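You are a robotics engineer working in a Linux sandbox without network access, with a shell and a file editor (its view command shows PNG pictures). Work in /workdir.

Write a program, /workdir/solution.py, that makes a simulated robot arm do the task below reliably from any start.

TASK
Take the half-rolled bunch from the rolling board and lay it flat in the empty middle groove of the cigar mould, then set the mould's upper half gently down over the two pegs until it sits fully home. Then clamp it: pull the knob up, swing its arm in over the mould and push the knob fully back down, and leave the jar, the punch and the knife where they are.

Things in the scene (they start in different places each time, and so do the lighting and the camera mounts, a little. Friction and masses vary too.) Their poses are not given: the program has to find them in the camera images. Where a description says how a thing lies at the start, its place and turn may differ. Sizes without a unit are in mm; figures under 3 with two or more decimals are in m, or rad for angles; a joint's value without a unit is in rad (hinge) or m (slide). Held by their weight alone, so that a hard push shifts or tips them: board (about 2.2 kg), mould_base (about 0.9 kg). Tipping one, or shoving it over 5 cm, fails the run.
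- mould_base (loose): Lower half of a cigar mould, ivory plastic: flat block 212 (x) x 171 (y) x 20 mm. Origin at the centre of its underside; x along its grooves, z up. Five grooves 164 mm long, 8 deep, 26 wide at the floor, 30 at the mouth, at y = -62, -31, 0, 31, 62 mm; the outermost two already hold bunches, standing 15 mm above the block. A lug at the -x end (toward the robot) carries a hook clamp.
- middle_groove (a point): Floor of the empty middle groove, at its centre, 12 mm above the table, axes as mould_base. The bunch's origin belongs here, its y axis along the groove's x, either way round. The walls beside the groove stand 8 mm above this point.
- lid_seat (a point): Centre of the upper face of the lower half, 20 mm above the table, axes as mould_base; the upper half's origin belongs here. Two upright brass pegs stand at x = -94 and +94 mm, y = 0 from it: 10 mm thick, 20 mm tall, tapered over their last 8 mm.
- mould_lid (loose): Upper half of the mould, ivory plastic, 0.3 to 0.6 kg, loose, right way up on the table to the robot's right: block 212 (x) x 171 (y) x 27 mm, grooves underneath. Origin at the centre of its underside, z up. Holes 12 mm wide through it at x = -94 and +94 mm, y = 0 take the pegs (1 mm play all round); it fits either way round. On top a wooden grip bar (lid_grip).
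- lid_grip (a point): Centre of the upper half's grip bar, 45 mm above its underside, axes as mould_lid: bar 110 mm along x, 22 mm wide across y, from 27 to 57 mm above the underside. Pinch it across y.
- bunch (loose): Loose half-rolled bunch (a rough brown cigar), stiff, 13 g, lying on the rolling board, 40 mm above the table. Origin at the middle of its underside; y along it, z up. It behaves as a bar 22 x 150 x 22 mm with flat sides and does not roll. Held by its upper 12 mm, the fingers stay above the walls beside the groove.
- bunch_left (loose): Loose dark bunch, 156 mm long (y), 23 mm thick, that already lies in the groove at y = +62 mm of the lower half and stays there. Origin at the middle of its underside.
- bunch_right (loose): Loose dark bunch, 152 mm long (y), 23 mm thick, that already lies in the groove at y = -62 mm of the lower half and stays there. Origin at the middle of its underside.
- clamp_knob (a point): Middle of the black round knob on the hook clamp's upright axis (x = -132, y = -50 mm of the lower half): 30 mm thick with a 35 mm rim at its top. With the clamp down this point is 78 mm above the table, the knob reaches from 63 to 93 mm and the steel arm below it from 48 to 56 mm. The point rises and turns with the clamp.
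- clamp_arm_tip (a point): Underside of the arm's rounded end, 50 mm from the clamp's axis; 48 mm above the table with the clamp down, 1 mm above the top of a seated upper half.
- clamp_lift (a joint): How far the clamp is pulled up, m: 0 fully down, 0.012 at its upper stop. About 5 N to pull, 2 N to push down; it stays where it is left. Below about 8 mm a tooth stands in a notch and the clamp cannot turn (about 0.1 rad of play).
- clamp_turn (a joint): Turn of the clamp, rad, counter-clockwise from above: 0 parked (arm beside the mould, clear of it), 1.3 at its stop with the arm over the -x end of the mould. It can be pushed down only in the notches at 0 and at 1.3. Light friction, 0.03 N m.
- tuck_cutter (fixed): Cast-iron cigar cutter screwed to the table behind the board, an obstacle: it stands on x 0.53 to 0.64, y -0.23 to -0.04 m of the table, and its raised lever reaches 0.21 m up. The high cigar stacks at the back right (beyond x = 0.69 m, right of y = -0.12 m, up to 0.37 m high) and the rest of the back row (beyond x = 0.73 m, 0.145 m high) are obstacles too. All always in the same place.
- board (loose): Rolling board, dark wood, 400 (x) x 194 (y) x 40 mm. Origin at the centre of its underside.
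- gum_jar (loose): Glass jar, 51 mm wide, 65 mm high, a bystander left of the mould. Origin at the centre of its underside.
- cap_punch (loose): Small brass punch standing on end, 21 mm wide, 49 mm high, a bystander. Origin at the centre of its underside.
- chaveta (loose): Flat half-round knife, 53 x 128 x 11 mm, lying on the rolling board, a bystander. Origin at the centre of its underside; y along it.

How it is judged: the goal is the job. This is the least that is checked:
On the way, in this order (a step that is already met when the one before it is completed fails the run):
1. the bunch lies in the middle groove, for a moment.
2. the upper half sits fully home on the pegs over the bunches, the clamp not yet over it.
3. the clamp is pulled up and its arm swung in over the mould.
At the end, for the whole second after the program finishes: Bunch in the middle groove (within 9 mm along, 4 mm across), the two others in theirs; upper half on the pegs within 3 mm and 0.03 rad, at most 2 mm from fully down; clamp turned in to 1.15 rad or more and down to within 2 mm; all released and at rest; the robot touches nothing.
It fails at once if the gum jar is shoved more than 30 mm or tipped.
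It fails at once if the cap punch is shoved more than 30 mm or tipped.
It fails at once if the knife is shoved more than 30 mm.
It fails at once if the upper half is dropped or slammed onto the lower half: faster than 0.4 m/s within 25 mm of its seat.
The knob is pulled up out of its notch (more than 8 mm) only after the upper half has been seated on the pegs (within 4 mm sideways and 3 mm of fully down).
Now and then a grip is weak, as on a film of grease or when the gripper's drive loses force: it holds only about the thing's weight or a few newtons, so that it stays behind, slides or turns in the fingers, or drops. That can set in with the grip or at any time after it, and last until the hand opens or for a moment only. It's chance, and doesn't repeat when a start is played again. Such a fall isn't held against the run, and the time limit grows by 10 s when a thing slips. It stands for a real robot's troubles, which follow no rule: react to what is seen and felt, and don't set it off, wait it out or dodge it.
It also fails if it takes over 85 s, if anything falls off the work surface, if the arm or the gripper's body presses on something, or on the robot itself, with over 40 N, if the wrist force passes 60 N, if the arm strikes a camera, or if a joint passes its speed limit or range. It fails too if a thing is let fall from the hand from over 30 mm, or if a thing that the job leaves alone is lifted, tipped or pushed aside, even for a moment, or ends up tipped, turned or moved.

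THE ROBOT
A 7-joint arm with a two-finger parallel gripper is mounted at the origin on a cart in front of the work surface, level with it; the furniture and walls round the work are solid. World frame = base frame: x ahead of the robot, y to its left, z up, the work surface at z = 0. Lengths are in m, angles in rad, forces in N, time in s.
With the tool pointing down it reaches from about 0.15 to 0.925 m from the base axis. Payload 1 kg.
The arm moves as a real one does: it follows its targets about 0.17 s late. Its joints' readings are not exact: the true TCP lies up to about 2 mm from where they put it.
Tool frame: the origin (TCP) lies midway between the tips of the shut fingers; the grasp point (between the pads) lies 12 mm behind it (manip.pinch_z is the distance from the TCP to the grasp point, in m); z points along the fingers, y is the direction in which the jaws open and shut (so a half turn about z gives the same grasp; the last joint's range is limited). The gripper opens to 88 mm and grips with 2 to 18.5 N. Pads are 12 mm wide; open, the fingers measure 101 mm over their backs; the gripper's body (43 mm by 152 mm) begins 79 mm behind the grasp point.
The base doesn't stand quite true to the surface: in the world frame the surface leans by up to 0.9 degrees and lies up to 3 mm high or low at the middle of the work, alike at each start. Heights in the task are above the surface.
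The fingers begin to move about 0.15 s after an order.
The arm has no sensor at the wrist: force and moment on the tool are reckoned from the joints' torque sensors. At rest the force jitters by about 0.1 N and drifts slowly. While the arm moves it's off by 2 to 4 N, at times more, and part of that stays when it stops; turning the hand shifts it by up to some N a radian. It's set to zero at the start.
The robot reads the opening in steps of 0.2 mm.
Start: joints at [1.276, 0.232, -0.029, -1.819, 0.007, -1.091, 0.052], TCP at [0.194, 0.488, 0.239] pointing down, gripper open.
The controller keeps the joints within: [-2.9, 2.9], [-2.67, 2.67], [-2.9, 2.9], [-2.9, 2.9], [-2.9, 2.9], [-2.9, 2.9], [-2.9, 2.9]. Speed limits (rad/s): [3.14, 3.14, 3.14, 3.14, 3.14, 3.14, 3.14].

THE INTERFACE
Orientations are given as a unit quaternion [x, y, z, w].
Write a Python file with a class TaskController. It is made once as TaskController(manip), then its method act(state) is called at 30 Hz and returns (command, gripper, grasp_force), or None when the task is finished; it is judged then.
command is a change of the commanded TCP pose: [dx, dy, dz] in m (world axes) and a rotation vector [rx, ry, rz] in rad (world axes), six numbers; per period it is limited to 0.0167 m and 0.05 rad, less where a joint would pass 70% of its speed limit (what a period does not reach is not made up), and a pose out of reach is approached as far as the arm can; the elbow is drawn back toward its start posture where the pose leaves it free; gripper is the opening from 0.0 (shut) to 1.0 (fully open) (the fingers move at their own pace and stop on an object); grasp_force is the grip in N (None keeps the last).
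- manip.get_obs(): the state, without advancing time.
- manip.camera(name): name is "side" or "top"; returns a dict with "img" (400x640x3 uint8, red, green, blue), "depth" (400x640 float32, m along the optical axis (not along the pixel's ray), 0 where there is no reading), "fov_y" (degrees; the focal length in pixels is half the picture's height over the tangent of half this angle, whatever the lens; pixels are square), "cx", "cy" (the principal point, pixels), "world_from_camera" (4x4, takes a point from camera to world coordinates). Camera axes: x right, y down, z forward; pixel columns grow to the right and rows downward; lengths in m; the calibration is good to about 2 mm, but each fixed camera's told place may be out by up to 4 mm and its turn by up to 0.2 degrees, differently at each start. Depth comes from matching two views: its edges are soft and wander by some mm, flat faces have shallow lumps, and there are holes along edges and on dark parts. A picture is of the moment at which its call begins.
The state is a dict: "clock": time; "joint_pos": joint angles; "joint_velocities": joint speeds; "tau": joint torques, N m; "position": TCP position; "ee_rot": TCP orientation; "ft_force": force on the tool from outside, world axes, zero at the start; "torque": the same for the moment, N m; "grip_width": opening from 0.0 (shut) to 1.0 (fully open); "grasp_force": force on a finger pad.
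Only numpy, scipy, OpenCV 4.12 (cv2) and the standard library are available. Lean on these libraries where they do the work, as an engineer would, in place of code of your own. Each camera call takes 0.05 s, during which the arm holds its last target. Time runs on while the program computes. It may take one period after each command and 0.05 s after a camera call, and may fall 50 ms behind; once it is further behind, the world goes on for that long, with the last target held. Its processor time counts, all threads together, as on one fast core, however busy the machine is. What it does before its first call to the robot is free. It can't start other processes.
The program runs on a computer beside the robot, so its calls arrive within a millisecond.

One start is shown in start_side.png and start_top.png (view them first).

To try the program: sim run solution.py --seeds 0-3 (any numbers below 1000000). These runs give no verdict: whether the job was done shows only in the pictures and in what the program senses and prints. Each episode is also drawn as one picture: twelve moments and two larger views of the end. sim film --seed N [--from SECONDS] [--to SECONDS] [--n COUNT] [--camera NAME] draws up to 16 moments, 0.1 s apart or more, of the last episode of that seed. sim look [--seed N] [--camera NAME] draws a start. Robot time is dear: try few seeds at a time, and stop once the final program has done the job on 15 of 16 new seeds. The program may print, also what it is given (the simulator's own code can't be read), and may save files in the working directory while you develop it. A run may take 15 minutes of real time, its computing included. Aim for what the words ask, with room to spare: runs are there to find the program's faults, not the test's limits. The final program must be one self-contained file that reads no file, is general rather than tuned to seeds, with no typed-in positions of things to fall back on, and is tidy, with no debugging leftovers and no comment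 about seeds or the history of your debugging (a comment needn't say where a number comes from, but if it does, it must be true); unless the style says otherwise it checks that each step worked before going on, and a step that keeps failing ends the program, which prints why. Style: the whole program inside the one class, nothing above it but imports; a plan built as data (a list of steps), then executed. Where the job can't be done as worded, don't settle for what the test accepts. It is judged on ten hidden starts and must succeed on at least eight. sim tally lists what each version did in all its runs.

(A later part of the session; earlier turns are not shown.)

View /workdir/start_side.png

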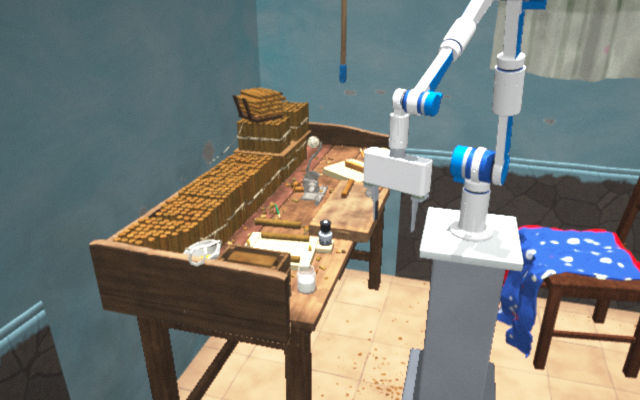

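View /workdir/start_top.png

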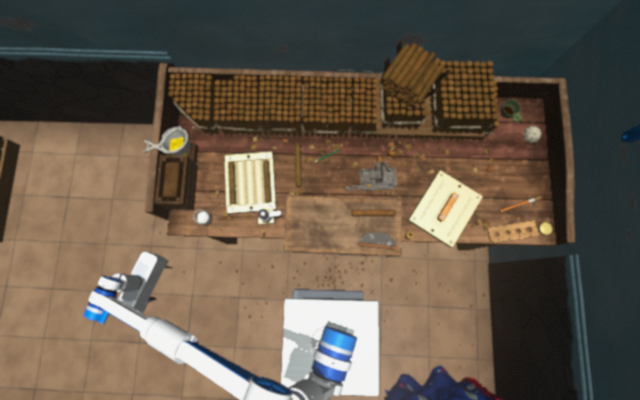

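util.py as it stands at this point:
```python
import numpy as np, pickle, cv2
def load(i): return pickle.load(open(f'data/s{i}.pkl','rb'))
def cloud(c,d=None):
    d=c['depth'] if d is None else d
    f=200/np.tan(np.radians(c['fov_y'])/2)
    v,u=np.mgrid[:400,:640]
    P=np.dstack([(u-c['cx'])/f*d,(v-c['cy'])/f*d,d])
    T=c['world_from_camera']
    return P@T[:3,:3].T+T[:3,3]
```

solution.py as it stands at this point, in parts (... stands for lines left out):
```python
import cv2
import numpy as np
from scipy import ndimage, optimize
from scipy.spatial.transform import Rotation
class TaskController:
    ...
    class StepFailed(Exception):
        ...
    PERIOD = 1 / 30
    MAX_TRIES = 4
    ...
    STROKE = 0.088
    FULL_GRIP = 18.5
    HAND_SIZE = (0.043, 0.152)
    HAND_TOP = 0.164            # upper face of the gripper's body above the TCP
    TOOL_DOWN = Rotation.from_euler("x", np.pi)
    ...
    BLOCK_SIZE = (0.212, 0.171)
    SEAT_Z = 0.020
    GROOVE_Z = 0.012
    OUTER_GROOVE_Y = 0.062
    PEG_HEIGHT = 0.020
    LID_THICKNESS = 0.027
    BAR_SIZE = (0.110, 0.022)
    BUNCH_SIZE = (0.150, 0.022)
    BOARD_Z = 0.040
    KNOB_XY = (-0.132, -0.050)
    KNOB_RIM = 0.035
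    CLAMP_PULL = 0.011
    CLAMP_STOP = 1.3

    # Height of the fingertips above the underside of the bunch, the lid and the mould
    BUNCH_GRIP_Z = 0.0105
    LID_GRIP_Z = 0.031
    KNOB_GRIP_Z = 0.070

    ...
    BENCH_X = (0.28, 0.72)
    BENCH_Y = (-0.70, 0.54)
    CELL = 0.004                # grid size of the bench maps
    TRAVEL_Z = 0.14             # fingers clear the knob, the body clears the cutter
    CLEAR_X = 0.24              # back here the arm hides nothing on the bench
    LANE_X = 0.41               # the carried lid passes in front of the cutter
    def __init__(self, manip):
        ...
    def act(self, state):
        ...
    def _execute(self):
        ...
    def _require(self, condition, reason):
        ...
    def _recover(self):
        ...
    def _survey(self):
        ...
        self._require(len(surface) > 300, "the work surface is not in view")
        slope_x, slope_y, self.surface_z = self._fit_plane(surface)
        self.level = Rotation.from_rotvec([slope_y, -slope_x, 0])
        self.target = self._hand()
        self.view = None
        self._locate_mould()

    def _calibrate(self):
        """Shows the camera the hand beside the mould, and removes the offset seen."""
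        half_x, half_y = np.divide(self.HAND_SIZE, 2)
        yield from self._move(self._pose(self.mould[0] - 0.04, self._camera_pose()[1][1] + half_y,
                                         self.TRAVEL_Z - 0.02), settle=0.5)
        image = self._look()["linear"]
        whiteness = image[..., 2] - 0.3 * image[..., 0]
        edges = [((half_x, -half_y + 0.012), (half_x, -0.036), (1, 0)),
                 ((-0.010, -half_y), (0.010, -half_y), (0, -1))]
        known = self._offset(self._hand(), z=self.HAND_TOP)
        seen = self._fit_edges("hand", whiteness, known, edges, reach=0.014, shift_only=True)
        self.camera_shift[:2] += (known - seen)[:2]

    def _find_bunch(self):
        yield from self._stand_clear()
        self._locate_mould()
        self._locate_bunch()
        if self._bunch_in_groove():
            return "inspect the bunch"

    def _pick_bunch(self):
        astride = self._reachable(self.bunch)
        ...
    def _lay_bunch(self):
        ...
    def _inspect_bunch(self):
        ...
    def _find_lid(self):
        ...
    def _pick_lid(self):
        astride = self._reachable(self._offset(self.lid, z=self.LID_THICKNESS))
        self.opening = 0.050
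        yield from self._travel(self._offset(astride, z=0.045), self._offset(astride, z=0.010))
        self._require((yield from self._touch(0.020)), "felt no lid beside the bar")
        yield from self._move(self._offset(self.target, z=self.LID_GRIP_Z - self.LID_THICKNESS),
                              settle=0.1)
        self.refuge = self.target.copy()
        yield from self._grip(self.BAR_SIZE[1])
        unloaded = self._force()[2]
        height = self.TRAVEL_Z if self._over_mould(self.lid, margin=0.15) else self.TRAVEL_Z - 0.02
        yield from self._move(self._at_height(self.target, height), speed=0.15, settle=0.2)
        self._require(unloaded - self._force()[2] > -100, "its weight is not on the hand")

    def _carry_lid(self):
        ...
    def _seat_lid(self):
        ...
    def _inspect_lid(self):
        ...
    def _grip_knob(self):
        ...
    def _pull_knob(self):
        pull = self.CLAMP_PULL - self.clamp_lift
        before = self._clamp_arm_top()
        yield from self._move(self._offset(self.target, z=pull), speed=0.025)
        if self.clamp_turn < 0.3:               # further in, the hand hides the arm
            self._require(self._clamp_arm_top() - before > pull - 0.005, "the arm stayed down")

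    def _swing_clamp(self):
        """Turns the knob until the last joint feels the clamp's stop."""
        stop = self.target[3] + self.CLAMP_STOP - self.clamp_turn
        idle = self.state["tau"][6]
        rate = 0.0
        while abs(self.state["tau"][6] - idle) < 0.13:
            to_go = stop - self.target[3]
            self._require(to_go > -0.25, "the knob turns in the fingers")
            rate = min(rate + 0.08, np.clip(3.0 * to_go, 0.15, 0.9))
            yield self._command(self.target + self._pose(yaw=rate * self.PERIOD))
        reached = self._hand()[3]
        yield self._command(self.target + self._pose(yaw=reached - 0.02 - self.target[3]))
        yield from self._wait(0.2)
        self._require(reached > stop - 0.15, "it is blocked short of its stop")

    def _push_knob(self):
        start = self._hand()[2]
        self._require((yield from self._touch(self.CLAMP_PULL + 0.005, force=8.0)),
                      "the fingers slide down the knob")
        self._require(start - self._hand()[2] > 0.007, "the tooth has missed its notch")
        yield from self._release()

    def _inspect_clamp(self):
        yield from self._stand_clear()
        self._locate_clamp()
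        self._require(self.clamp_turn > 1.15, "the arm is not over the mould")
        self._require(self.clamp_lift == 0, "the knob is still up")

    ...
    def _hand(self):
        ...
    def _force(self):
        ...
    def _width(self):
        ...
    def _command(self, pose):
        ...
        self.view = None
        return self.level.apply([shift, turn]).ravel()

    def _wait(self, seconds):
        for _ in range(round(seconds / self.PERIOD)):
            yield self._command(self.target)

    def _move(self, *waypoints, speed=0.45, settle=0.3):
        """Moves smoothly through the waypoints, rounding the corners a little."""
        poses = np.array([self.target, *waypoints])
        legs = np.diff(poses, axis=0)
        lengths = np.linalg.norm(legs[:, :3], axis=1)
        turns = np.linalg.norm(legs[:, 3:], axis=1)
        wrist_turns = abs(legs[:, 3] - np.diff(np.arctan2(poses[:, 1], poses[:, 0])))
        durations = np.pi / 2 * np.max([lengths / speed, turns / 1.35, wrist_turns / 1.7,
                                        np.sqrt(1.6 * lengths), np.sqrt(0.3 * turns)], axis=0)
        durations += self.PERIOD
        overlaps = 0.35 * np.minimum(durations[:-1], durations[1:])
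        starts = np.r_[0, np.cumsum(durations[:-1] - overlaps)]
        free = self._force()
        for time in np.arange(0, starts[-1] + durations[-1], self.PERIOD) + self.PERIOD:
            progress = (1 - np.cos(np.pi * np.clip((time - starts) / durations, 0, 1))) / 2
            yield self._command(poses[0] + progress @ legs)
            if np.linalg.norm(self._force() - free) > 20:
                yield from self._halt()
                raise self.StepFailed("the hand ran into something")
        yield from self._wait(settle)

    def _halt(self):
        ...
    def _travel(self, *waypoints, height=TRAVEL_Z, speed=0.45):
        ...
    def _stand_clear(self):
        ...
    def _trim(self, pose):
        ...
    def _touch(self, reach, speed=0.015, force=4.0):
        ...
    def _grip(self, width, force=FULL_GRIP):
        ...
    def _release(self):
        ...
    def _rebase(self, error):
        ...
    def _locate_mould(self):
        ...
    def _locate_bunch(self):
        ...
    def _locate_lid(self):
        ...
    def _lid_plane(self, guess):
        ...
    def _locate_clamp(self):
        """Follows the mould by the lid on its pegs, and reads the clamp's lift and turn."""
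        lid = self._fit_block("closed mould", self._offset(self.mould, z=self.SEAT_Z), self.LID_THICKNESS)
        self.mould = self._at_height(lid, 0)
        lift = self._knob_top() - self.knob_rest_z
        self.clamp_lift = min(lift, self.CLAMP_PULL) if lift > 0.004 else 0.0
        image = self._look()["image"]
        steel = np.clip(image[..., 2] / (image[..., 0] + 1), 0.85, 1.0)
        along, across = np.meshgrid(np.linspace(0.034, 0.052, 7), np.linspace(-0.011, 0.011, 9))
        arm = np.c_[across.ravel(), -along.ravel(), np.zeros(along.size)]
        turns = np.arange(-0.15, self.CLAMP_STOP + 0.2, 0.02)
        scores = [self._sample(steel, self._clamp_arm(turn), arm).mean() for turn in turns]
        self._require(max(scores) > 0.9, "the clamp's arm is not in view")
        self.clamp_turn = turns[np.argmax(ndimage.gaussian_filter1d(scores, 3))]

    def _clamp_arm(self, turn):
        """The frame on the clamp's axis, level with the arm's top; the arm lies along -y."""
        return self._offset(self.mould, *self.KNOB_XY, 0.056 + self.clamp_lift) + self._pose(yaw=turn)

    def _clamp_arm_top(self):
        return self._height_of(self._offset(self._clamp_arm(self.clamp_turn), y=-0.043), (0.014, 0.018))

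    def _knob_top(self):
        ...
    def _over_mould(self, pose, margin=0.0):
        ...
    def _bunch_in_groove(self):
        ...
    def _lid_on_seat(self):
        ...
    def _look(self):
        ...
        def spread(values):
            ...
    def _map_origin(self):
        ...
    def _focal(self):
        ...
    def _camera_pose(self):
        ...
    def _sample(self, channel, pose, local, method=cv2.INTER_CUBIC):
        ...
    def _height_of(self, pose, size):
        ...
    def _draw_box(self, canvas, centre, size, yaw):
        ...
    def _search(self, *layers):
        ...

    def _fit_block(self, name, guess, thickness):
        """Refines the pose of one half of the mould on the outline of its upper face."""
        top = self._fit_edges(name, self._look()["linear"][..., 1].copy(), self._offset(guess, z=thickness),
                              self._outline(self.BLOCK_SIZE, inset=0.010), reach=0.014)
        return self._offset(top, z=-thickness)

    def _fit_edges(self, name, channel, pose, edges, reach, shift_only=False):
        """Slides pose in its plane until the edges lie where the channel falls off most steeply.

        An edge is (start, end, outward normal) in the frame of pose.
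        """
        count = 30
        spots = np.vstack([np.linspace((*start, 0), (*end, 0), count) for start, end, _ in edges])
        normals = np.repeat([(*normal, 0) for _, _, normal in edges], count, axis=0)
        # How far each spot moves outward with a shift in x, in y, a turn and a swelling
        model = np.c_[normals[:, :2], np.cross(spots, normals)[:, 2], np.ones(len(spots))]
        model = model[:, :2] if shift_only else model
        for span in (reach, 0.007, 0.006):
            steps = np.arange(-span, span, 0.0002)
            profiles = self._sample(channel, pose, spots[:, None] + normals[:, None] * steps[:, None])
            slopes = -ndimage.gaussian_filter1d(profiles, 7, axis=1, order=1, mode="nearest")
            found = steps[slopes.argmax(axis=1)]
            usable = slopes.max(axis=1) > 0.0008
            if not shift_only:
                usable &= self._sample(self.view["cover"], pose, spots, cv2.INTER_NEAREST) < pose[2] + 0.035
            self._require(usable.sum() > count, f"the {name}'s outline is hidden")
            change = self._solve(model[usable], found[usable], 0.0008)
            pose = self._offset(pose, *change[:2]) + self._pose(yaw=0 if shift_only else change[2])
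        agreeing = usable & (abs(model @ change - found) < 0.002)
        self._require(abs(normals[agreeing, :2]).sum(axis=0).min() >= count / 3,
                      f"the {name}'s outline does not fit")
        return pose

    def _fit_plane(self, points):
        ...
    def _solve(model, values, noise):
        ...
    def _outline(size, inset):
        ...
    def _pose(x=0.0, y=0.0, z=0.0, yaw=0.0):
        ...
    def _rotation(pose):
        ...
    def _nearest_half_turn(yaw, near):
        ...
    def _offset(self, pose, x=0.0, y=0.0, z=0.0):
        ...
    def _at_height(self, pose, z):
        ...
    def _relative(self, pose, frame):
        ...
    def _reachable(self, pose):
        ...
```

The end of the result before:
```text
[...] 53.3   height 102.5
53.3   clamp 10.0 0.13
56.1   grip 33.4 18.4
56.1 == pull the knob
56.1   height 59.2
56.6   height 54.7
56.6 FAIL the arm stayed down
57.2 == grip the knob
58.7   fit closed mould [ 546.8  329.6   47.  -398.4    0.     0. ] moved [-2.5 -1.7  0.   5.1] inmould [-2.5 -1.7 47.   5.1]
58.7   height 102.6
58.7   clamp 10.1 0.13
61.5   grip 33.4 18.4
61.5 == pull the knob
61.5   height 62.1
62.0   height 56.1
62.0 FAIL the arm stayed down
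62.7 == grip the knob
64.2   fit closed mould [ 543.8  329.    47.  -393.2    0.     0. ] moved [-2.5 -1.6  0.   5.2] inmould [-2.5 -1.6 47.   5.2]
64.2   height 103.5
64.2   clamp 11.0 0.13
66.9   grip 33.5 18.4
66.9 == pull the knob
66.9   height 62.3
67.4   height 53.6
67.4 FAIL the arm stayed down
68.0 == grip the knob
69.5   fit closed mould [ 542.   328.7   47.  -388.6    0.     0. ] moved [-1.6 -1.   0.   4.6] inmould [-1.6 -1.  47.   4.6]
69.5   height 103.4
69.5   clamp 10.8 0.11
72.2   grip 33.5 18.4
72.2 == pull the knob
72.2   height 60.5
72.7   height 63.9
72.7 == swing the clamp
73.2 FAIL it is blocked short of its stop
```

```bash
cd /workdir; cat > tr.py <<'E'
import sys,pickle,numpy as np
np.set_printoptions(precision=1,suppress=True,linewidth=190,sign=' ',floatmode='fixed')
log,pics=pickle.load(open(f'data/r{sys.argv[1]}.pkl','rb'))
a,b,n=map(float,sys.argv[2:5])
for i,(tag,st,t,h) in enumerate(log):
    if a<=st['clock']<=b and i%n==0: print(f"{st['clock']:.2f}",tag[:5],h[:4]*1e3,(t-h)[:4]*1e3,st['ft_force'],'Tq',st['torque']*100,f"t7 {st['tau'][6]:.3f} w {st['grip_width']*88:.1f} {st['grasp_force']:.1f}")
E
python3 tr.py 0 22.5 24.6 5; echo;python3 tr.py 0 31 33.2 4; echo; python3 tr.py 0 37.5 39.5 4;python3 tr.py 0 39.5 40.3 1
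cat > e3.py <<'E'
from util import *
log,pics=pickle.load(open('data/r0.pkl','rb'))
t=[cv2.resize(p[2]['img'][130:250,200:350,::-1],None,fx=4,fy=4,interpolation=cv2.INTER_CUBIC) for p in pics[1:10]]
cv2.imwrite('a.png',np.vstack([np.hstack(t[i:i+3]) for i in (0,3,6)]))
np.set_printoptions(linewidth=200); print(pics[1][2]['img'][150:185,312:320:3,2].T)
E
python3 e3.py
```

View /workdir/a.png

```text
22.60 pick  [ 535.6 -433.7   31.6  656.3] [ 0.1 -0.6 -0.4  0.1] [ 0.6  0.3  0.4] Tq [ 2.6 -8.9 -5.7] t7 0.020 w 21.9 18.5
22.77 pick  [ 535.6 -433.7   31.6  656.4] [ 0.1 -0.6 -0.4  0.1] [ 1.4 -0.6 -1.6] Tq [-12.0 -24.2  -6.8] t7 0.010 w 21.9 18.5
22.93 pick  [ 535.6 -433.7   31.6  656.4] [ 0.1 -0.6  0.7  0.1] [ 1.4 -0.5 -2.0] Tq [-11.2 -22.1  -6.3] t7 0.000 w 21.9 18.5
23.10 pick  [ 535.2 -433.0   31.9  656.5] [ 0.5 -1.3 11.6 -0.0] [ 1.7 -0.8 -5.5] Tq [-17.8 -26.2  -6.8] t7 0.026 w 21.9 18.5
23.27 pick  [ 533.9 -431.8   40.8  656.8] [ 1.8 -2.5 23.2 -0.3] [ 0.5  0.1 -6.3] Tq [-5.9 -8.6 -2.3] t7 0.043 w 21.9 18.5
23.43 pick  [ 535.2 -433.2   61.6  656.6] [ 0.5 -1.1 26.3 -0.1] [ 1.3 -0.4 -5.1] Tq [ -9.3 -20.7  -4.4] t7 0.015 w 21.9 18.5
23.60 pick  [ 535.9 -433.8   85.5  656.5] [-0.2 -0.5 22.7 -0.0] [ 2.2 -1.8 -6.1] Tq [-38.6 -36.8  -6.1] t7 -0.004 w 21.9 18.5
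23.77 pick  [ 536.1 -434.0  106.1  656.5] [-0.4 -0.3 13.0 -0.0] [ 1.3 -0.9 -5.4] Tq [-22.3 -23.1  -4.0] t7 0.021 w 21.9 18.5
23.93 pick  [ 536.1 -434.1  117.9  656.5] [-0.4 -0.2  2.1 -0.0] [ 1.8 -0.1 -5.7] Tq [ -8.3 -31.5  -7.4] t7 0.009 w 21.9 18.5
24.10 carry [ 535.8 -433.8  120.1  656.5] [ -2.3  -0.5  -0.1 -11.3] [ 1.9 -0.6 -6.6] Tq [-20.1 -34.4  -6.8] t7 -0.014 w 21.9 18.5
24.27 carry [ 535.0 -433.6  121.0  641.4] [ -24.1   -0.7   -1.0 -114.2] [ 3.2 -1.2 -6.0] Tq [-28.8 -52.4  -7.6] t7 -0.002 w 21.9 18.5
24.43 carry [ 515.6 -433.2  120.8  538.4] [ -43.1   -1.1   -0.8 -212.0] [ 2.7 -1.5 -4.3] Tq [-24.9 -41.5  -6.8] t7 0.010 w 21.9 18.5
24.60 carry [ 479.1 -434.4  121.0  354.2] [ -44.9    0.5   -1.0 -227.8] [ 2.8 -1.0 -4.7] Tq [-18.9 -44.1 -11.7] t7 -0.035 w 21.9 18.5

31.02 seat  [ 557.4  330.6   82.1 -393.3] [-0.9 -1.1 -1.1 -0.0] [ 3.2 -4.8 -3.9] Tq [-78.8 -53.3 -27.4] t7 -0.343 w 21.9 18.5
31.15 seat  [ 556.8  330.0   81.6 -393.3] [-0.4 -0.6 -1.9 -0.0] [ 3.4 -4.8 -3.7] Tq [-77.7 -57.3 -28.0] t7 -0.324 w 21.9 18.5
31.28 seat  [ 556.8  329.9   81.1 -393.3] [-0.4 -0.5 -4.1  0.0] [ 3.8 -4.7 -3.9] Tq [-77.7 -64.5 -30.4] t7 -0.339 w 21.9 18.5
31.42 seat  [ 556.8  329.9   79.0 -393.3] [-0.3 -0.5 -4.6 -0.0] [ 3.5 -4.6 -4.2] Tq [-76.7 -57.7 -28.0] t7 -0.340 w 21.9 18.5
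31.55 seat  [ 556.6  329.8   76.2 -393.2] [-0.2 -0.4 -4.5 -0.0] [ 2.9 -4.7 -3.9] Tq [-77.4 -48.2 -27.2] t7 -0.298 w 21.9 18.5
31.68 seat  [ 556.7  329.8   73.5 -393.3] [-0.2 -0.4 -4.5 -0.0] [ 3.1 -4.7 -4.0] Tq [-78.0 -51.5 -28.0] t7 -0.321 w 21.9 18.5
31.82 seat  [ 556.7  329.9   70.8 -393.2] [-0.2 -0.4 -4.5 -0.0] [ 3.0 -4.7 -3.6] Tq [-76.0 -50.8 -26.0] t7 -0.323 w 21.9 18.5
31.95 seat  [ 556.7  329.9   68.2 -393.2] [-0.2 -0.4 -4.5 -0.0] [ 3.4 -4.8 -3.9] Tq [-78.5 -59.8 -27.9] t7 -0.346 w 21.9 18.5
32.08 seat  [ 556.7  329.9   65.5 -393.2] [-0.2 -0.4 -4.5 -0.0] [ 3.5 -4.6 -3.9] Tq [-75.2 -59.6 -28.5] t7 -0.345 w 21.9 18.5
32.22 seat  [ 557.0  329.9   63.0 -393.3] [-0.6 -0.5 -4.7  0.1] [ 3.3 -4.6 -3.8] Tq [-75.7 -57.5 -26.6] t7 -0.328 w 21.9 18.5
32.35 seat  [ 557.1  329.9   60.4 -393.3] [-0.7 -0.5 -4.7  0.0] [ 3.2 -4.1 -3.7] Tq [-65.6 -59.2 -23.1] t7 -0.280 w 21.9 18.5
32.48 seat  [ 557.1  329.9   57.7 -393.3] [-0.7 -0.5 -4.7  0.0] [ 3.4 -4.3 -4.2] Tq [-73.9 -60.6 -22.6] t7 -0.270 w 21.9 18.5
32.62 seat  [ 557.1  329.9   55.1 -393.3] [-0.7 -0.5 -4.7  0.0] [ 3.7 -5.3 -4.0] Tq [-86.3 -66.4 -25.4] t7 -0.311 w 21.9 18.5
32.75 seat  [ 557.2  329.9   52.5 -393.3] [-0.8 -0.5 -4.8 -0.0] [ 4.5 -4.7 -2.1] Tq [-78.6 -72.5 -23.6] t7 -0.297 w 21.9 18.5
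32.88 seat  [ 557.4  330.1   51.6 -393.1] [-1.0 -0.7  0.0 -0.2] [ 0.2 -5.4  9.4] Tq [-122.2   13.4  -28.0] t7 -0.264 w 21.9 18.6
33.02 seat  [ 557.4  330.1   51.6 -393.3] [-1.0 -0.7 -0.0  0.0] [ 2.1 -4.7  4.0] Tq [-110.6  -20.2  -26.5] t7 -0.307 w 21.9 18.6
33.15 seat  [ 556.9  330.1   51.5 -393.3] [-0.4 -0.7  0.1  0.0] [ 2.2 -4.6  1.1] Tq [-74.8 -41.9 -23.4] t7 -0.302 w 36.0 0.0

37.59 grip  [  415.8   336.4    70.1 -1213.8] [-0.3 -0.5 -0.1  0.1] [ 1.6 -8.3  0.2] Tq [-139.8  -27.0  -42.6] t7 -0.358 w 58.0 0.0
37.73 grip  [  415.7   336.3    70.4 -1213.8] [-0.2 -0.4 -0.4  0.1] [ 1.3 -8.4  0.3] Tq [-142.1  -23.0  -42.5] t7 -0.341 w 58.0 0.0
37.86 grip  [  415.7   336.3    70.6 -1213.7] [-0.2 -0.4 -0.6  0.0] [ 1.2 -8.4  0.3] Tq [-141.3  -23.4  -42.5] t7 -0.362 w 49.2 0.0
37.99 grip  [  416.6   336.4    70.8 -1213.7] [-1.1 -0.5 -0.8  0.0] [ 2.7 -7.3 -1.5] Tq [-128.5  -30.4  -34.6] t7 -0.263 w 33.5 18.4
38.12 grip  [  416.5   336.4    70.8 -1213.8] [-1.0 -0.5 -0.8  0.1] [ 3.1 -7.7 -1.9] Tq [-131.4  -39.9  -34.8] t7 -0.284 w 33.5 18.4
38.26 grip  [  416.5   336.4    70.8 -1213.9] [-1.0 -0.5 -0.8  0.2] [ 3.8 -7.5 -2.3] Tq [-131.1  -53.6  -35.5] t7 -0.264 w 33.5 18.4
38.54 pull  [  416.1   336.3    70.8 -1213.9] [-0.6 -0.4  0.1  0.2] [ 4.4 -7.3 -2.6] Tq [-125.1  -64.2  -33.8] t7 -0.259 w 33.5 18.4
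38.67 pull  [  415.3   336.1    70.9 -1213.7] [ 0.2 -0.2  2.4 -0.0] [ 3.8 -6.6 -5.0] Tq [-113.5  -54.4  -28.8] t7 -0.221 w 33.5 18.4
38.81 pull  [  414.3   335.8    71.9 -1213.1] [ 1.2  0.1  4.5 -0.6] [ 3.7 -7.2 -5.9] Tq [-122.4  -55.8  -32.5] t7 -0.269 w 33.5 18.4
38.94 pull  [  413.8   335.4    74.6 -1212.9] [ 1.7  0.5  4.6 -0.8] [ 3.7 -6.2 -6.4] Tq [-105.9  -52.5  -27.0] t7 -0.202 w 33.5 18.4
39.08 pull  [  413.9   335.4    77.8 -1213.1] [ 1.6  0.5  3.0 -0.6] [ 1.5 -6.4 -5.6] Tq [-107.6  -15.8  -25.3] t7 -0.176 w 33.5 18.4
39.21 pull  [  414.0   335.5    80.0 -1213.3] [ 1.5  0.4  1.0 -0.4] [ 0.4 -6.5 -5.6] Tq [-110.7    4.3  -23.5] t7 -0.145 w 33.5 18.4
39.34 pull  [  414.2   335.7    80.8 -1213.5] [ 1.3  0.2  0.2 -0.2] [-0.3 -6.6 -5.6] Tq [-113.2   18.3  -26.7] t7 -0.188 w 33.5 18.4
39.48 swing [  414.4   335.9    81.1 -1213.7] [ 1.1 -0.0 -0.1  2.6] [-0.7 -6.7 -5.5] Tq [-117.1   28.5  -30.9] t7 -0.249 w 33.5 18.5
39.66 swing [  414.8   336.1    81.3 -1213.6] [ 0.7 -0.2 -0.3  7.9] [-1.2 -6.4 -5.2] Tq [-112.6   36.2  -31.1] t7 -0.264 w 33.5 18.5
39.69 swing [  414.8   336.2    81.4 -1213.6] [ 0.7 -0.2 -0.4 15.9] [-1.2 -6.4 -5.2] Tq [-112.3   37.5  -32.7] t7 -0.268 w 33.5 18.5
39.73 swing [  414.9   336.2    81.4 -1213.4] [  0.6  -0.3  -0.4 -20.0] [-1.2 -6.4 -5.3] Tq [-110.9   35.6  -33.3] t7 -0.383 w 33.5 18.5
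39.76 swing [  415.0   336.2    81.5 -1212.0] [  0.6  -0.3  -0.5 -21.5] [-1.3 -6.5 -5.0] Tq [-114.0   37.8  -36.7] t7 -0.430 w 33.5 18.5
39.79 swing [  415.0   336.2    81.5 -1210.7] [  0.5  -0.3  -0.5 -22.7] [-1.2 -6.5 -5.0] Tq [-114.0   36.4  -35.5] t7 -0.331 w 33.5 18.5
39.83 swing [  415.1   336.3    81.5 -1212.8] [  0.4  -0.3  -0.5 -20.7] [-0.9 -6.5 -5.1] Tq [-112.1   30.7  -29.1] t7 -0.210 w 33.5 18.5
39.86 swing [  415.2   336.4    81.6 -1216.6] [  0.3  -0.5  -0.6 -16.9] [-1.1 -6.2 -5.0] Tq [-107.5   35.1  -25.0] t7 -0.188 w 33.5 18.4
39.89 swing [  415.4   336.6    81.7 -1220.0] [  0.1  -0.6  -0.7 -13.5] [-0.8 -6.1 -5.1] Tq [-107.5   29.8  -23.6] t7 -0.160 w 33.5 18.4
39.92 swing [  415.6   336.8    81.8 -1223.0] [ -0.1  -0.9  -0.8 -10.4] [-0.6 -6.1 -5.1] Tq [-108.8   28.0  -22.0] t7 -0.133 w 33.5 18.4
39.96 swing [  415.8   337.0    81.9 -1225.5] [-0.3 -1.1 -0.9 -8.0] [-0.6 -6.0 -5.3] Tq [-107.4   28.2  -20.3] t7 -0.123 w 33.5 18.4
39.99 swing [  415.9   337.1    82.0 -1227.3] [-0.4 -1.2 -1.0 -6.2] [-0.2 -6.1 -5.4] Tq [-108.1   24.4  -19.6] t7 -0.112 w 33.5 18.4
40.02 swing [  415.9   337.1    82.0 -1228.6] [-0.4 -1.2 -1.0 -4.8] [-0.3 -6.1 -5.5] Tq [-107.2   24.9  -18.4] t7 -0.122 w 33.5 18.3
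40.06 swing [  415.9   337.1    82.0 -1229.6] [-0.4 -1.2 -1.0 -3.9] [-0.4 -6.1 -5.6] Tq [-109.0   27.3  -17.2] t7 -0.094 w 33.5 18.3
40.09 swing [  415.9   337.2    82.0 -1230.4] [-0.4 -1.3 -1.0 -3.1] [-0.4 -6.1 -5.7] Tq [-107.8   27.1  -15.4] t7 -0.085 w 33.5 18.3
40.12 swing [  416.1   337.2    82.1 -1232.0] [-0.6 -1.3 -1.1 -1.4] [-0.1 -6.6 -1.9] Tq [-111.2    1.5  -33.3] t7 -0.270 w 34.2 0.2
40.16 swing [  416.9   337.4    82.6 -1232.9] [-1.4 -1.5 -1.6 -0.5] [ 0.9 -6.5 -1.0] Tq [-110.4   -9.8  -33.3] t7 -0.239 w 37.5 0.0
40.19 swing [  417.5   337.8    83.1 -1233.2] [-2.0 -1.9 -2.1 -0.2] [ 1.2 -6.4 -0.5] Tq [-109.4  -13.6  -34.4] t7 -0.252 w 42.4 0.0
40.23 swing [  417.9   338.0    83.5 -1233.4] [-2.3 -2.1 -2.5  0.0] [ 1.0 -6.7 -0.7] Tq [-116.7  -12.1  -36.0] t7 -0.283 w 47.6 0.0
40.26 swing [  417.9   337.9    83.6 -1233.7] [-2.4 -2.0 -2.6  0.3] [ 1.0 -7.1 -0.7] Tq [-120.0  -13.2  -36.5] t7 -0.282 w 50.6 0.0
40.29 swing [  418.0   337.8    83.6 -1234.0] [-2.5 -1.9 -2.6  0.6] [ 0.8 -6.8 -0.6] Tq [-116.7  -11.1  -35.5] t7 -0.272 w 52.1 0.0
[[70 64 54 50 54 59 69 74 73 69 65 58 60 64 65 69 67 67 63 62 61 62 64 65 67 63 60 56 52 49 49 51 54 57 56]
 [66 61 56 50 53 57 63 69 71 76 84 81 67 59 59 62 67 66 66 69 67 64 66 66 68 64 60 55 50 50 48 51 53 57 56]
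 [60 57 54 48 52 55 64 76 87 96 88 69 59 61 60 63 65 64 64 60 61 59 63 65 67 64 61 56 54 52 53 52 54 59 59]]
```

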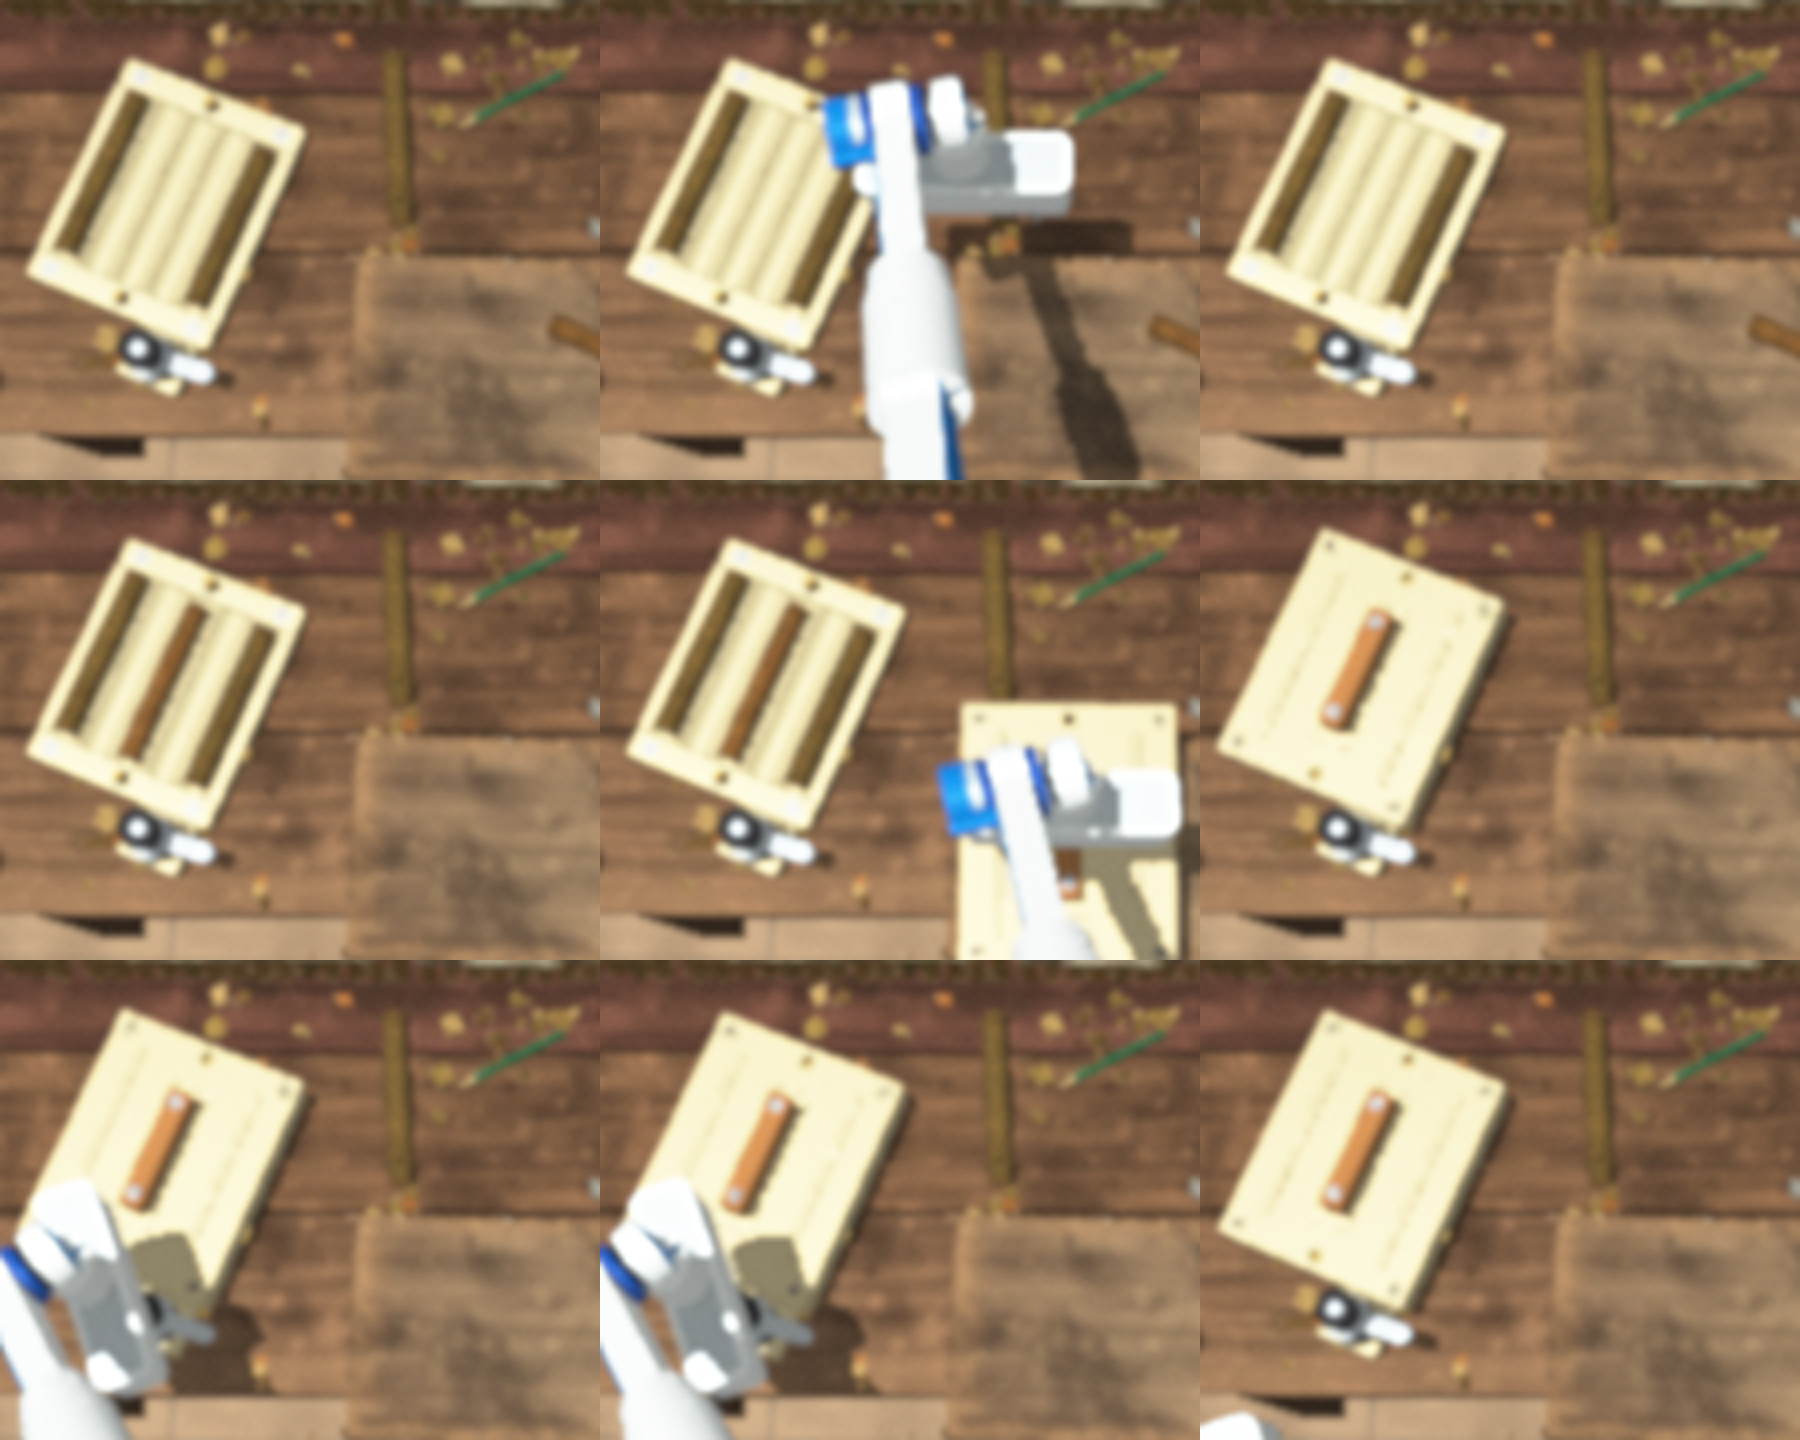

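```bash
cd /workdir; cat > ed.py <<'E'
s=open('solution.py').read()
def rep(a,b):
    global s
    assert s.count(a)==1,a
    s=s.replace(a,b)
def between(a,b,t):
    global s
    assert s.count(a)==1,a
    i=s.index(a); j=s.index(b,i); s=s[:i]+t+s[j:]
def save(): open('solution.py','w').write(s)
E
python3 - <<'E'
from ed import *
between("    def _calibrate","    def _find_bunch",'''    def _calibrate(self):
        """Shows the camera the back of the hand, square on, and removes the offset seen."""
        half_x, half_y = np.divide(self.HAND_SIZE, 2)
        eye = self._camera_pose()[1]
        shown = self._pose(self.mould[0], eye[1] + half_y, self.TRAVEL_Z - 0.02)
        shown[4] = np.arctan2(eye[0] - shown[0], eye[2] - shown[2])
        yield from self._move(shown, settle=0.5)
        image = self._look()["linear"]
        whiteness = image[..., 2] - 0.3 * image[..., 0]
        edges = [((side * half_x, 0.010 - half_y), (side * half_x, -0.045), (side, 0)) for side in (1, -1)]
        edges.append(((-0.010, -half_y), (0.010, -half_y), (0, -1)))
        known = self._offset(self._hand(), z=self.HAND_TOP)
        error = (known - self._fit_edges("hand", whiteness, known, edges, reach=0.014, own_hand=True))[:3]
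        ray = eye - known[:3]
        self.camera_shift += error - ray * error[2] / ray[2]

''')
between("    def _swing_clamp","    def _inspect_clamp",'''    def _swing_clamp(self):
        swung = self.target + self._pose(yaw=self.CLAMP_STOP - self.clamp_turn)
        idle = self.state["tau"][6]
        for command in self._move(swung, turn_rate=1.0):
            yield command
            if abs(self.state["tau"][6] - idle) > 0.6:
                yield from self._halt()
                raise self.StepFailed("it is blocked")
        yield from self._release()
        yield from self._stand_clear()
        self._locate_clamp()
        self._require(self.clamp_turn > self.CLAMP_STOP - 0.1, "the arm is short of its stop")

    def _push_knob(self):
        """Presses on the knob with shut fingers, which also gauges its height."""
        down = self._reachable(self._offset(self.mould, *self.KNOB_XY, self.KNOB_TOP_Z))
        self.opening = 0.0
        yield from self._travel(self._offset(down, z=self.CLAMP_PULL + 0.006))
        self._require((yield from self._touch(self.CLAMP_PULL + 0.011, force=7.0)), "felt no stop")
        self._require(self._hand()[2] - down[2] < 0.004, "the tooth has missed its notch")

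''')
rep("    KNOB_RIM = 0.035\n","    KNOB_RIM = 0.035\n    KNOB_TOP_Z = 0.093\n")
rep("speed=0.45, settle=0.3):","speed=0.45, turn_rate=1.35, settle=0.3):")
rep("turns / 1.35,","turns / turn_rate,")
rep("reach, shift_only=False):","reach, own_hand=False):")
rep("        model = model[:, :2] if shift_only else model\n","        if own_hand:\n            model = model[:, [0, 1, 3]]\n")
rep("if not shift_only:","if not own_hand:")
rep("0 if shift_only else","0 if own_hand else")
rep("        unloaded = self._force()[2]\n","")
rep('''speed=0.15, settle=0.2)
        self._require(unloaded - self._force()[2] > -100, "its weight is not on the hand")
''',"speed=0.15, settle=0.1)\n")
save()
E
cat > replay.py <<'E'
from util import *
from solution import TaskController as T
def pics(seed): return pickle.load(open(f'data/r{seed}.pkl','rb'))[1]
def mk(p):
    class M:
        def camera(s,n): return p[2]
    t=T(M()); t.__dict__.update(p[3]); t._look(); return t
E
cat > e4.py <<'E'
from replay import *
tiles=[]
for p in pics(0):
    if p[1]<35 or p[1]>63: continue
    t=mk(p); fr=t._offset(t.mould,*t.KNOB_XY,.056 if p[1]<39 else .067)
    X,Y=np.meshgrid(np.arange(.07,-.05,-.001),np.arange(.04,-.08,-.001),indexing='ij'); L=np.dstack([X,Y,0*X])
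    im=np.dstack([t._sample(t.view['image'][...,c].copy(),fr,L) for c in (2,1,0)]).clip(0,255).astype('u1')
    z=cloud(p[2])[...,2]*(p[2]['depth']>0)
    zi=cv2.applyColorMap((t._sample(z.astype('f4'),fr,L,0)/.1*255).clip(0,255).astype('u1'),cv2.COLORMAP_TURBO)
    im=cv2.resize(np.vstack([im,zi]),None,fx=2.2,fy=2.2); cv2.line(im,(88,154),(220,154),(0,0,255));cv2.line(im,(88,418),(220,418),(0,0,255)); tiles.append(im)
tiles=(tiles*2)[:14]
cv2.imwrite('a.png',np.vstack([np.hstack(tiles[:7]),np.hstack(tiles[7:])]))
E
python3 e4.py
```

View /workdir/a.png

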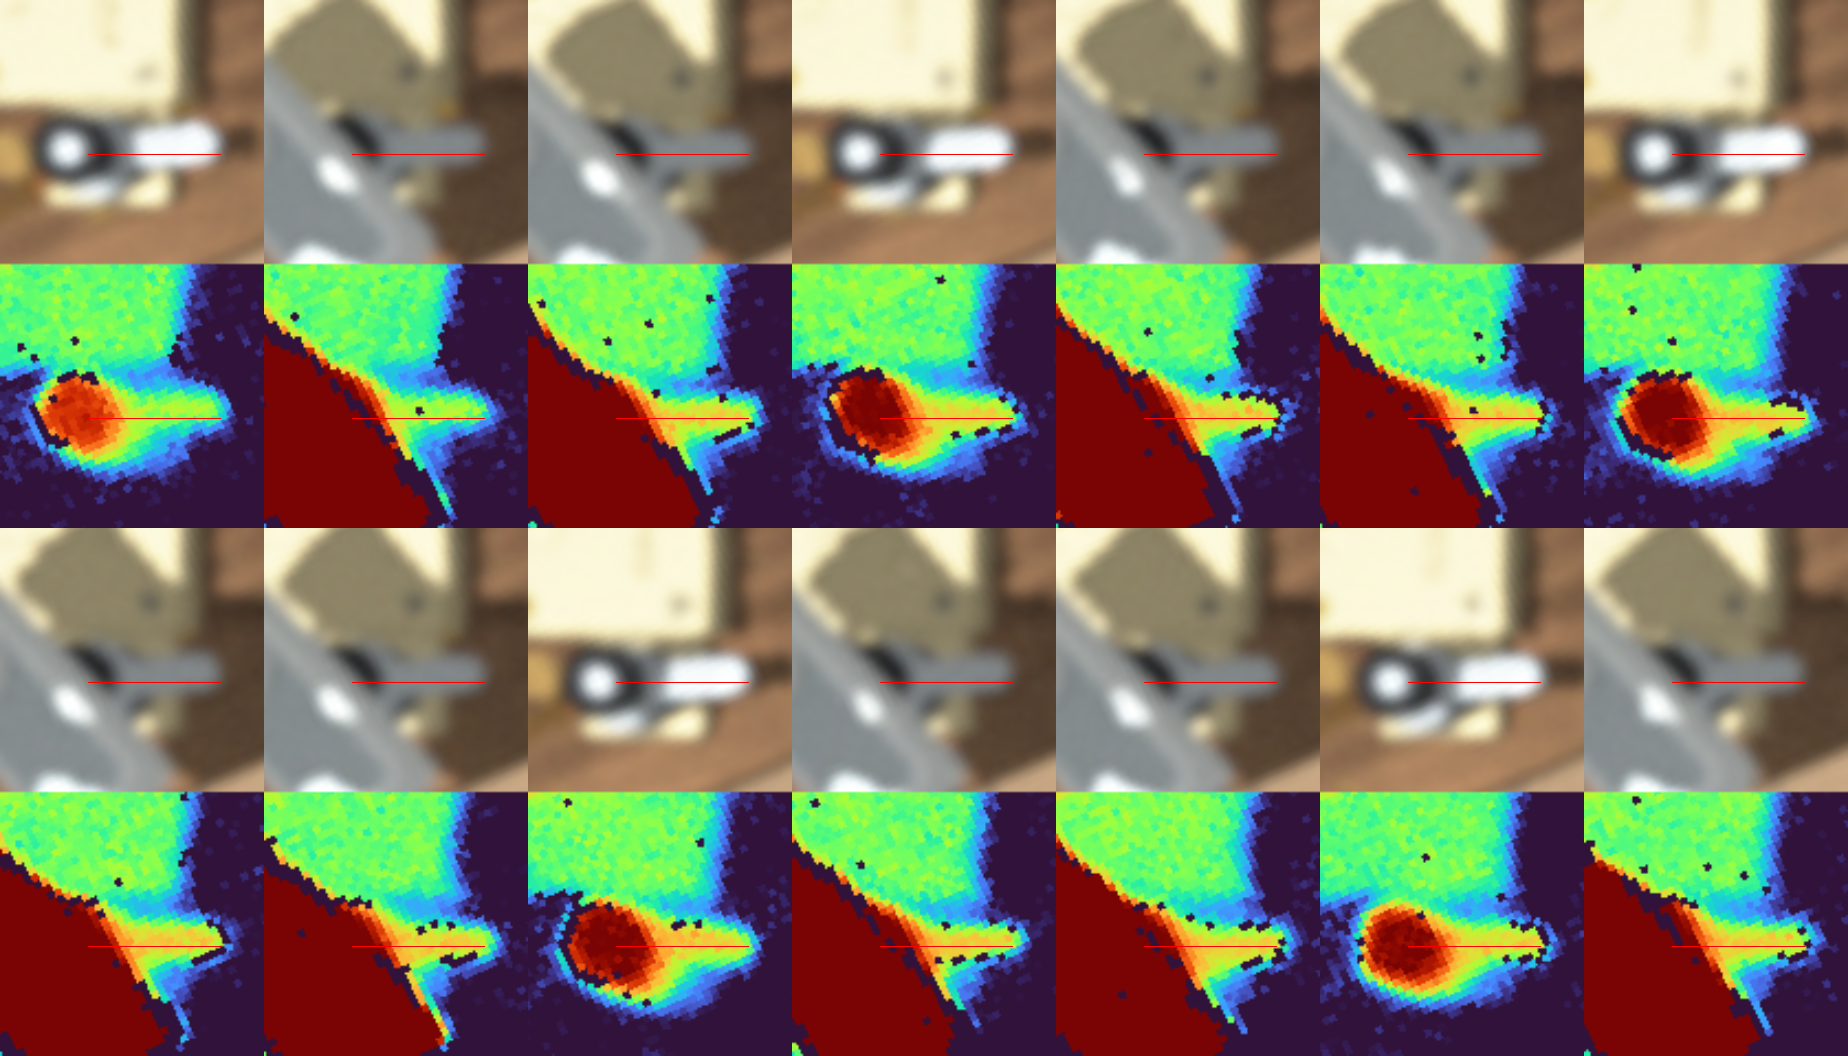

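```bash
cd /workdir; python3 - <<'E'
from ed import *
between('''        image = self._look()["image"]
        steel''',"    def _clamp_arm(",'''        self.clamp_turn = self._clamp_arm_turn()

    def _clamp_arm_turn(self):
        """The direction in which bluish steel lies round the clamp's axis."""
        image = self._look()["image"]
        steel = np.clip(image[..., 2] / (image[..., 0] + 1), 0.85, 1.05)
        along, across = np.meshgrid(np.linspace(0.036, 0.052, 7), np.linspace(-0.007, 0.007, 9))
        arm = np.c_[across.ravel(), -along.ravel(), np.zeros(along.size)]
        turns = np.arange(-0.3, self.CLAMP_STOP + 0.3, 0.02)
        scores = np.array([self._sample(steel, self._clamp_arm(turn), arm).mean() for turn in turns])
        self._require(np.ptp(scores) > 0.03, "the clamp's arm is not in view")
        return np.average(turns, weights=np.maximum(scores - scores.max() + 0.4 * np.ptp(scores), 0))

''')
rep('''        return self._height_of(self._offset(self._clamp_arm(self.clamp_turn), y=-0.043), (0.014, 0.018))''',
'''        arm = self._clamp_arm(self.clamp_turn)
        return np.fmax.reduce([self._height_of(self._offset(arm, x, -0.038), (0.007, 0.018))
                               for x in np.linspace(-0.006, 0.006, 5)])''')
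save()
E
cat > e5.py <<'E'
from replay import *
for p in pics(0):
    if p[1]<4: continue
    t=mk(p); t.clamp_lift=0 if p[1]<39 else .011
    print(p[0],round(p[1],1),round(t._clamp_arm_top()*1e3,1),round(t._clamp_arm_turn(),3))
for i in range(6):
    D=load(i)
    class M:
        k=0
        def camera(s,n): s.k+=1; return D[n][s.k%4]
    t=T(M()); t.state=D['st']; t.target=t._hand(); list(t._survey()); print(i,round(t._clamp_arm_top()*1e3,1),round(t._clamp_arm_turn(),3))
E
python3 e5.py
```

```text
find the bunch 4.4 55.8 -0.045
inspect the bunch 16.8 51.6 0.11
carry the lid 27.7 54.4 0.112
inspect the lid 35.2 54.7 0.113
pull the knob 38.3 53.5 0.1
pull the knob 39.5 62.9 0.05
grip the knob 42.0 64.3 0.07
pull the knob 44.7 63.6 0.097
pull the knob 45.2 65.5 0.083
grip the knob 47.6 66.6 0.064
pull the knob 50.4 64.6 0.105
pull the knob 50.9 66.5 0.091
grip the knob 53.3 66.9 0.067
pull the knob 56.1 66.5 0.101
pull the knob 56.6 64.9 0.062
grip the knob 58.7 62.6 0.076
pull the knob 61.5 65.8 0.102
pull the knob 62.0 65.8 0.062
grip the knob 64.2 62.8 0.069
pull the knob 66.9 66.3 0.101
pull the knob 67.4 65.1 0.082
grip the knob 69.5 65.1 0.089
pull the knob 72.2 64.6 0.1
pull the knob 72.7 68.2 0.077
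0 54.6 0.101
1 53.2 0.052
2 50.4 0.082
3 55.2 0.094
4 52.6 0.083
5 53.6 0.085
```

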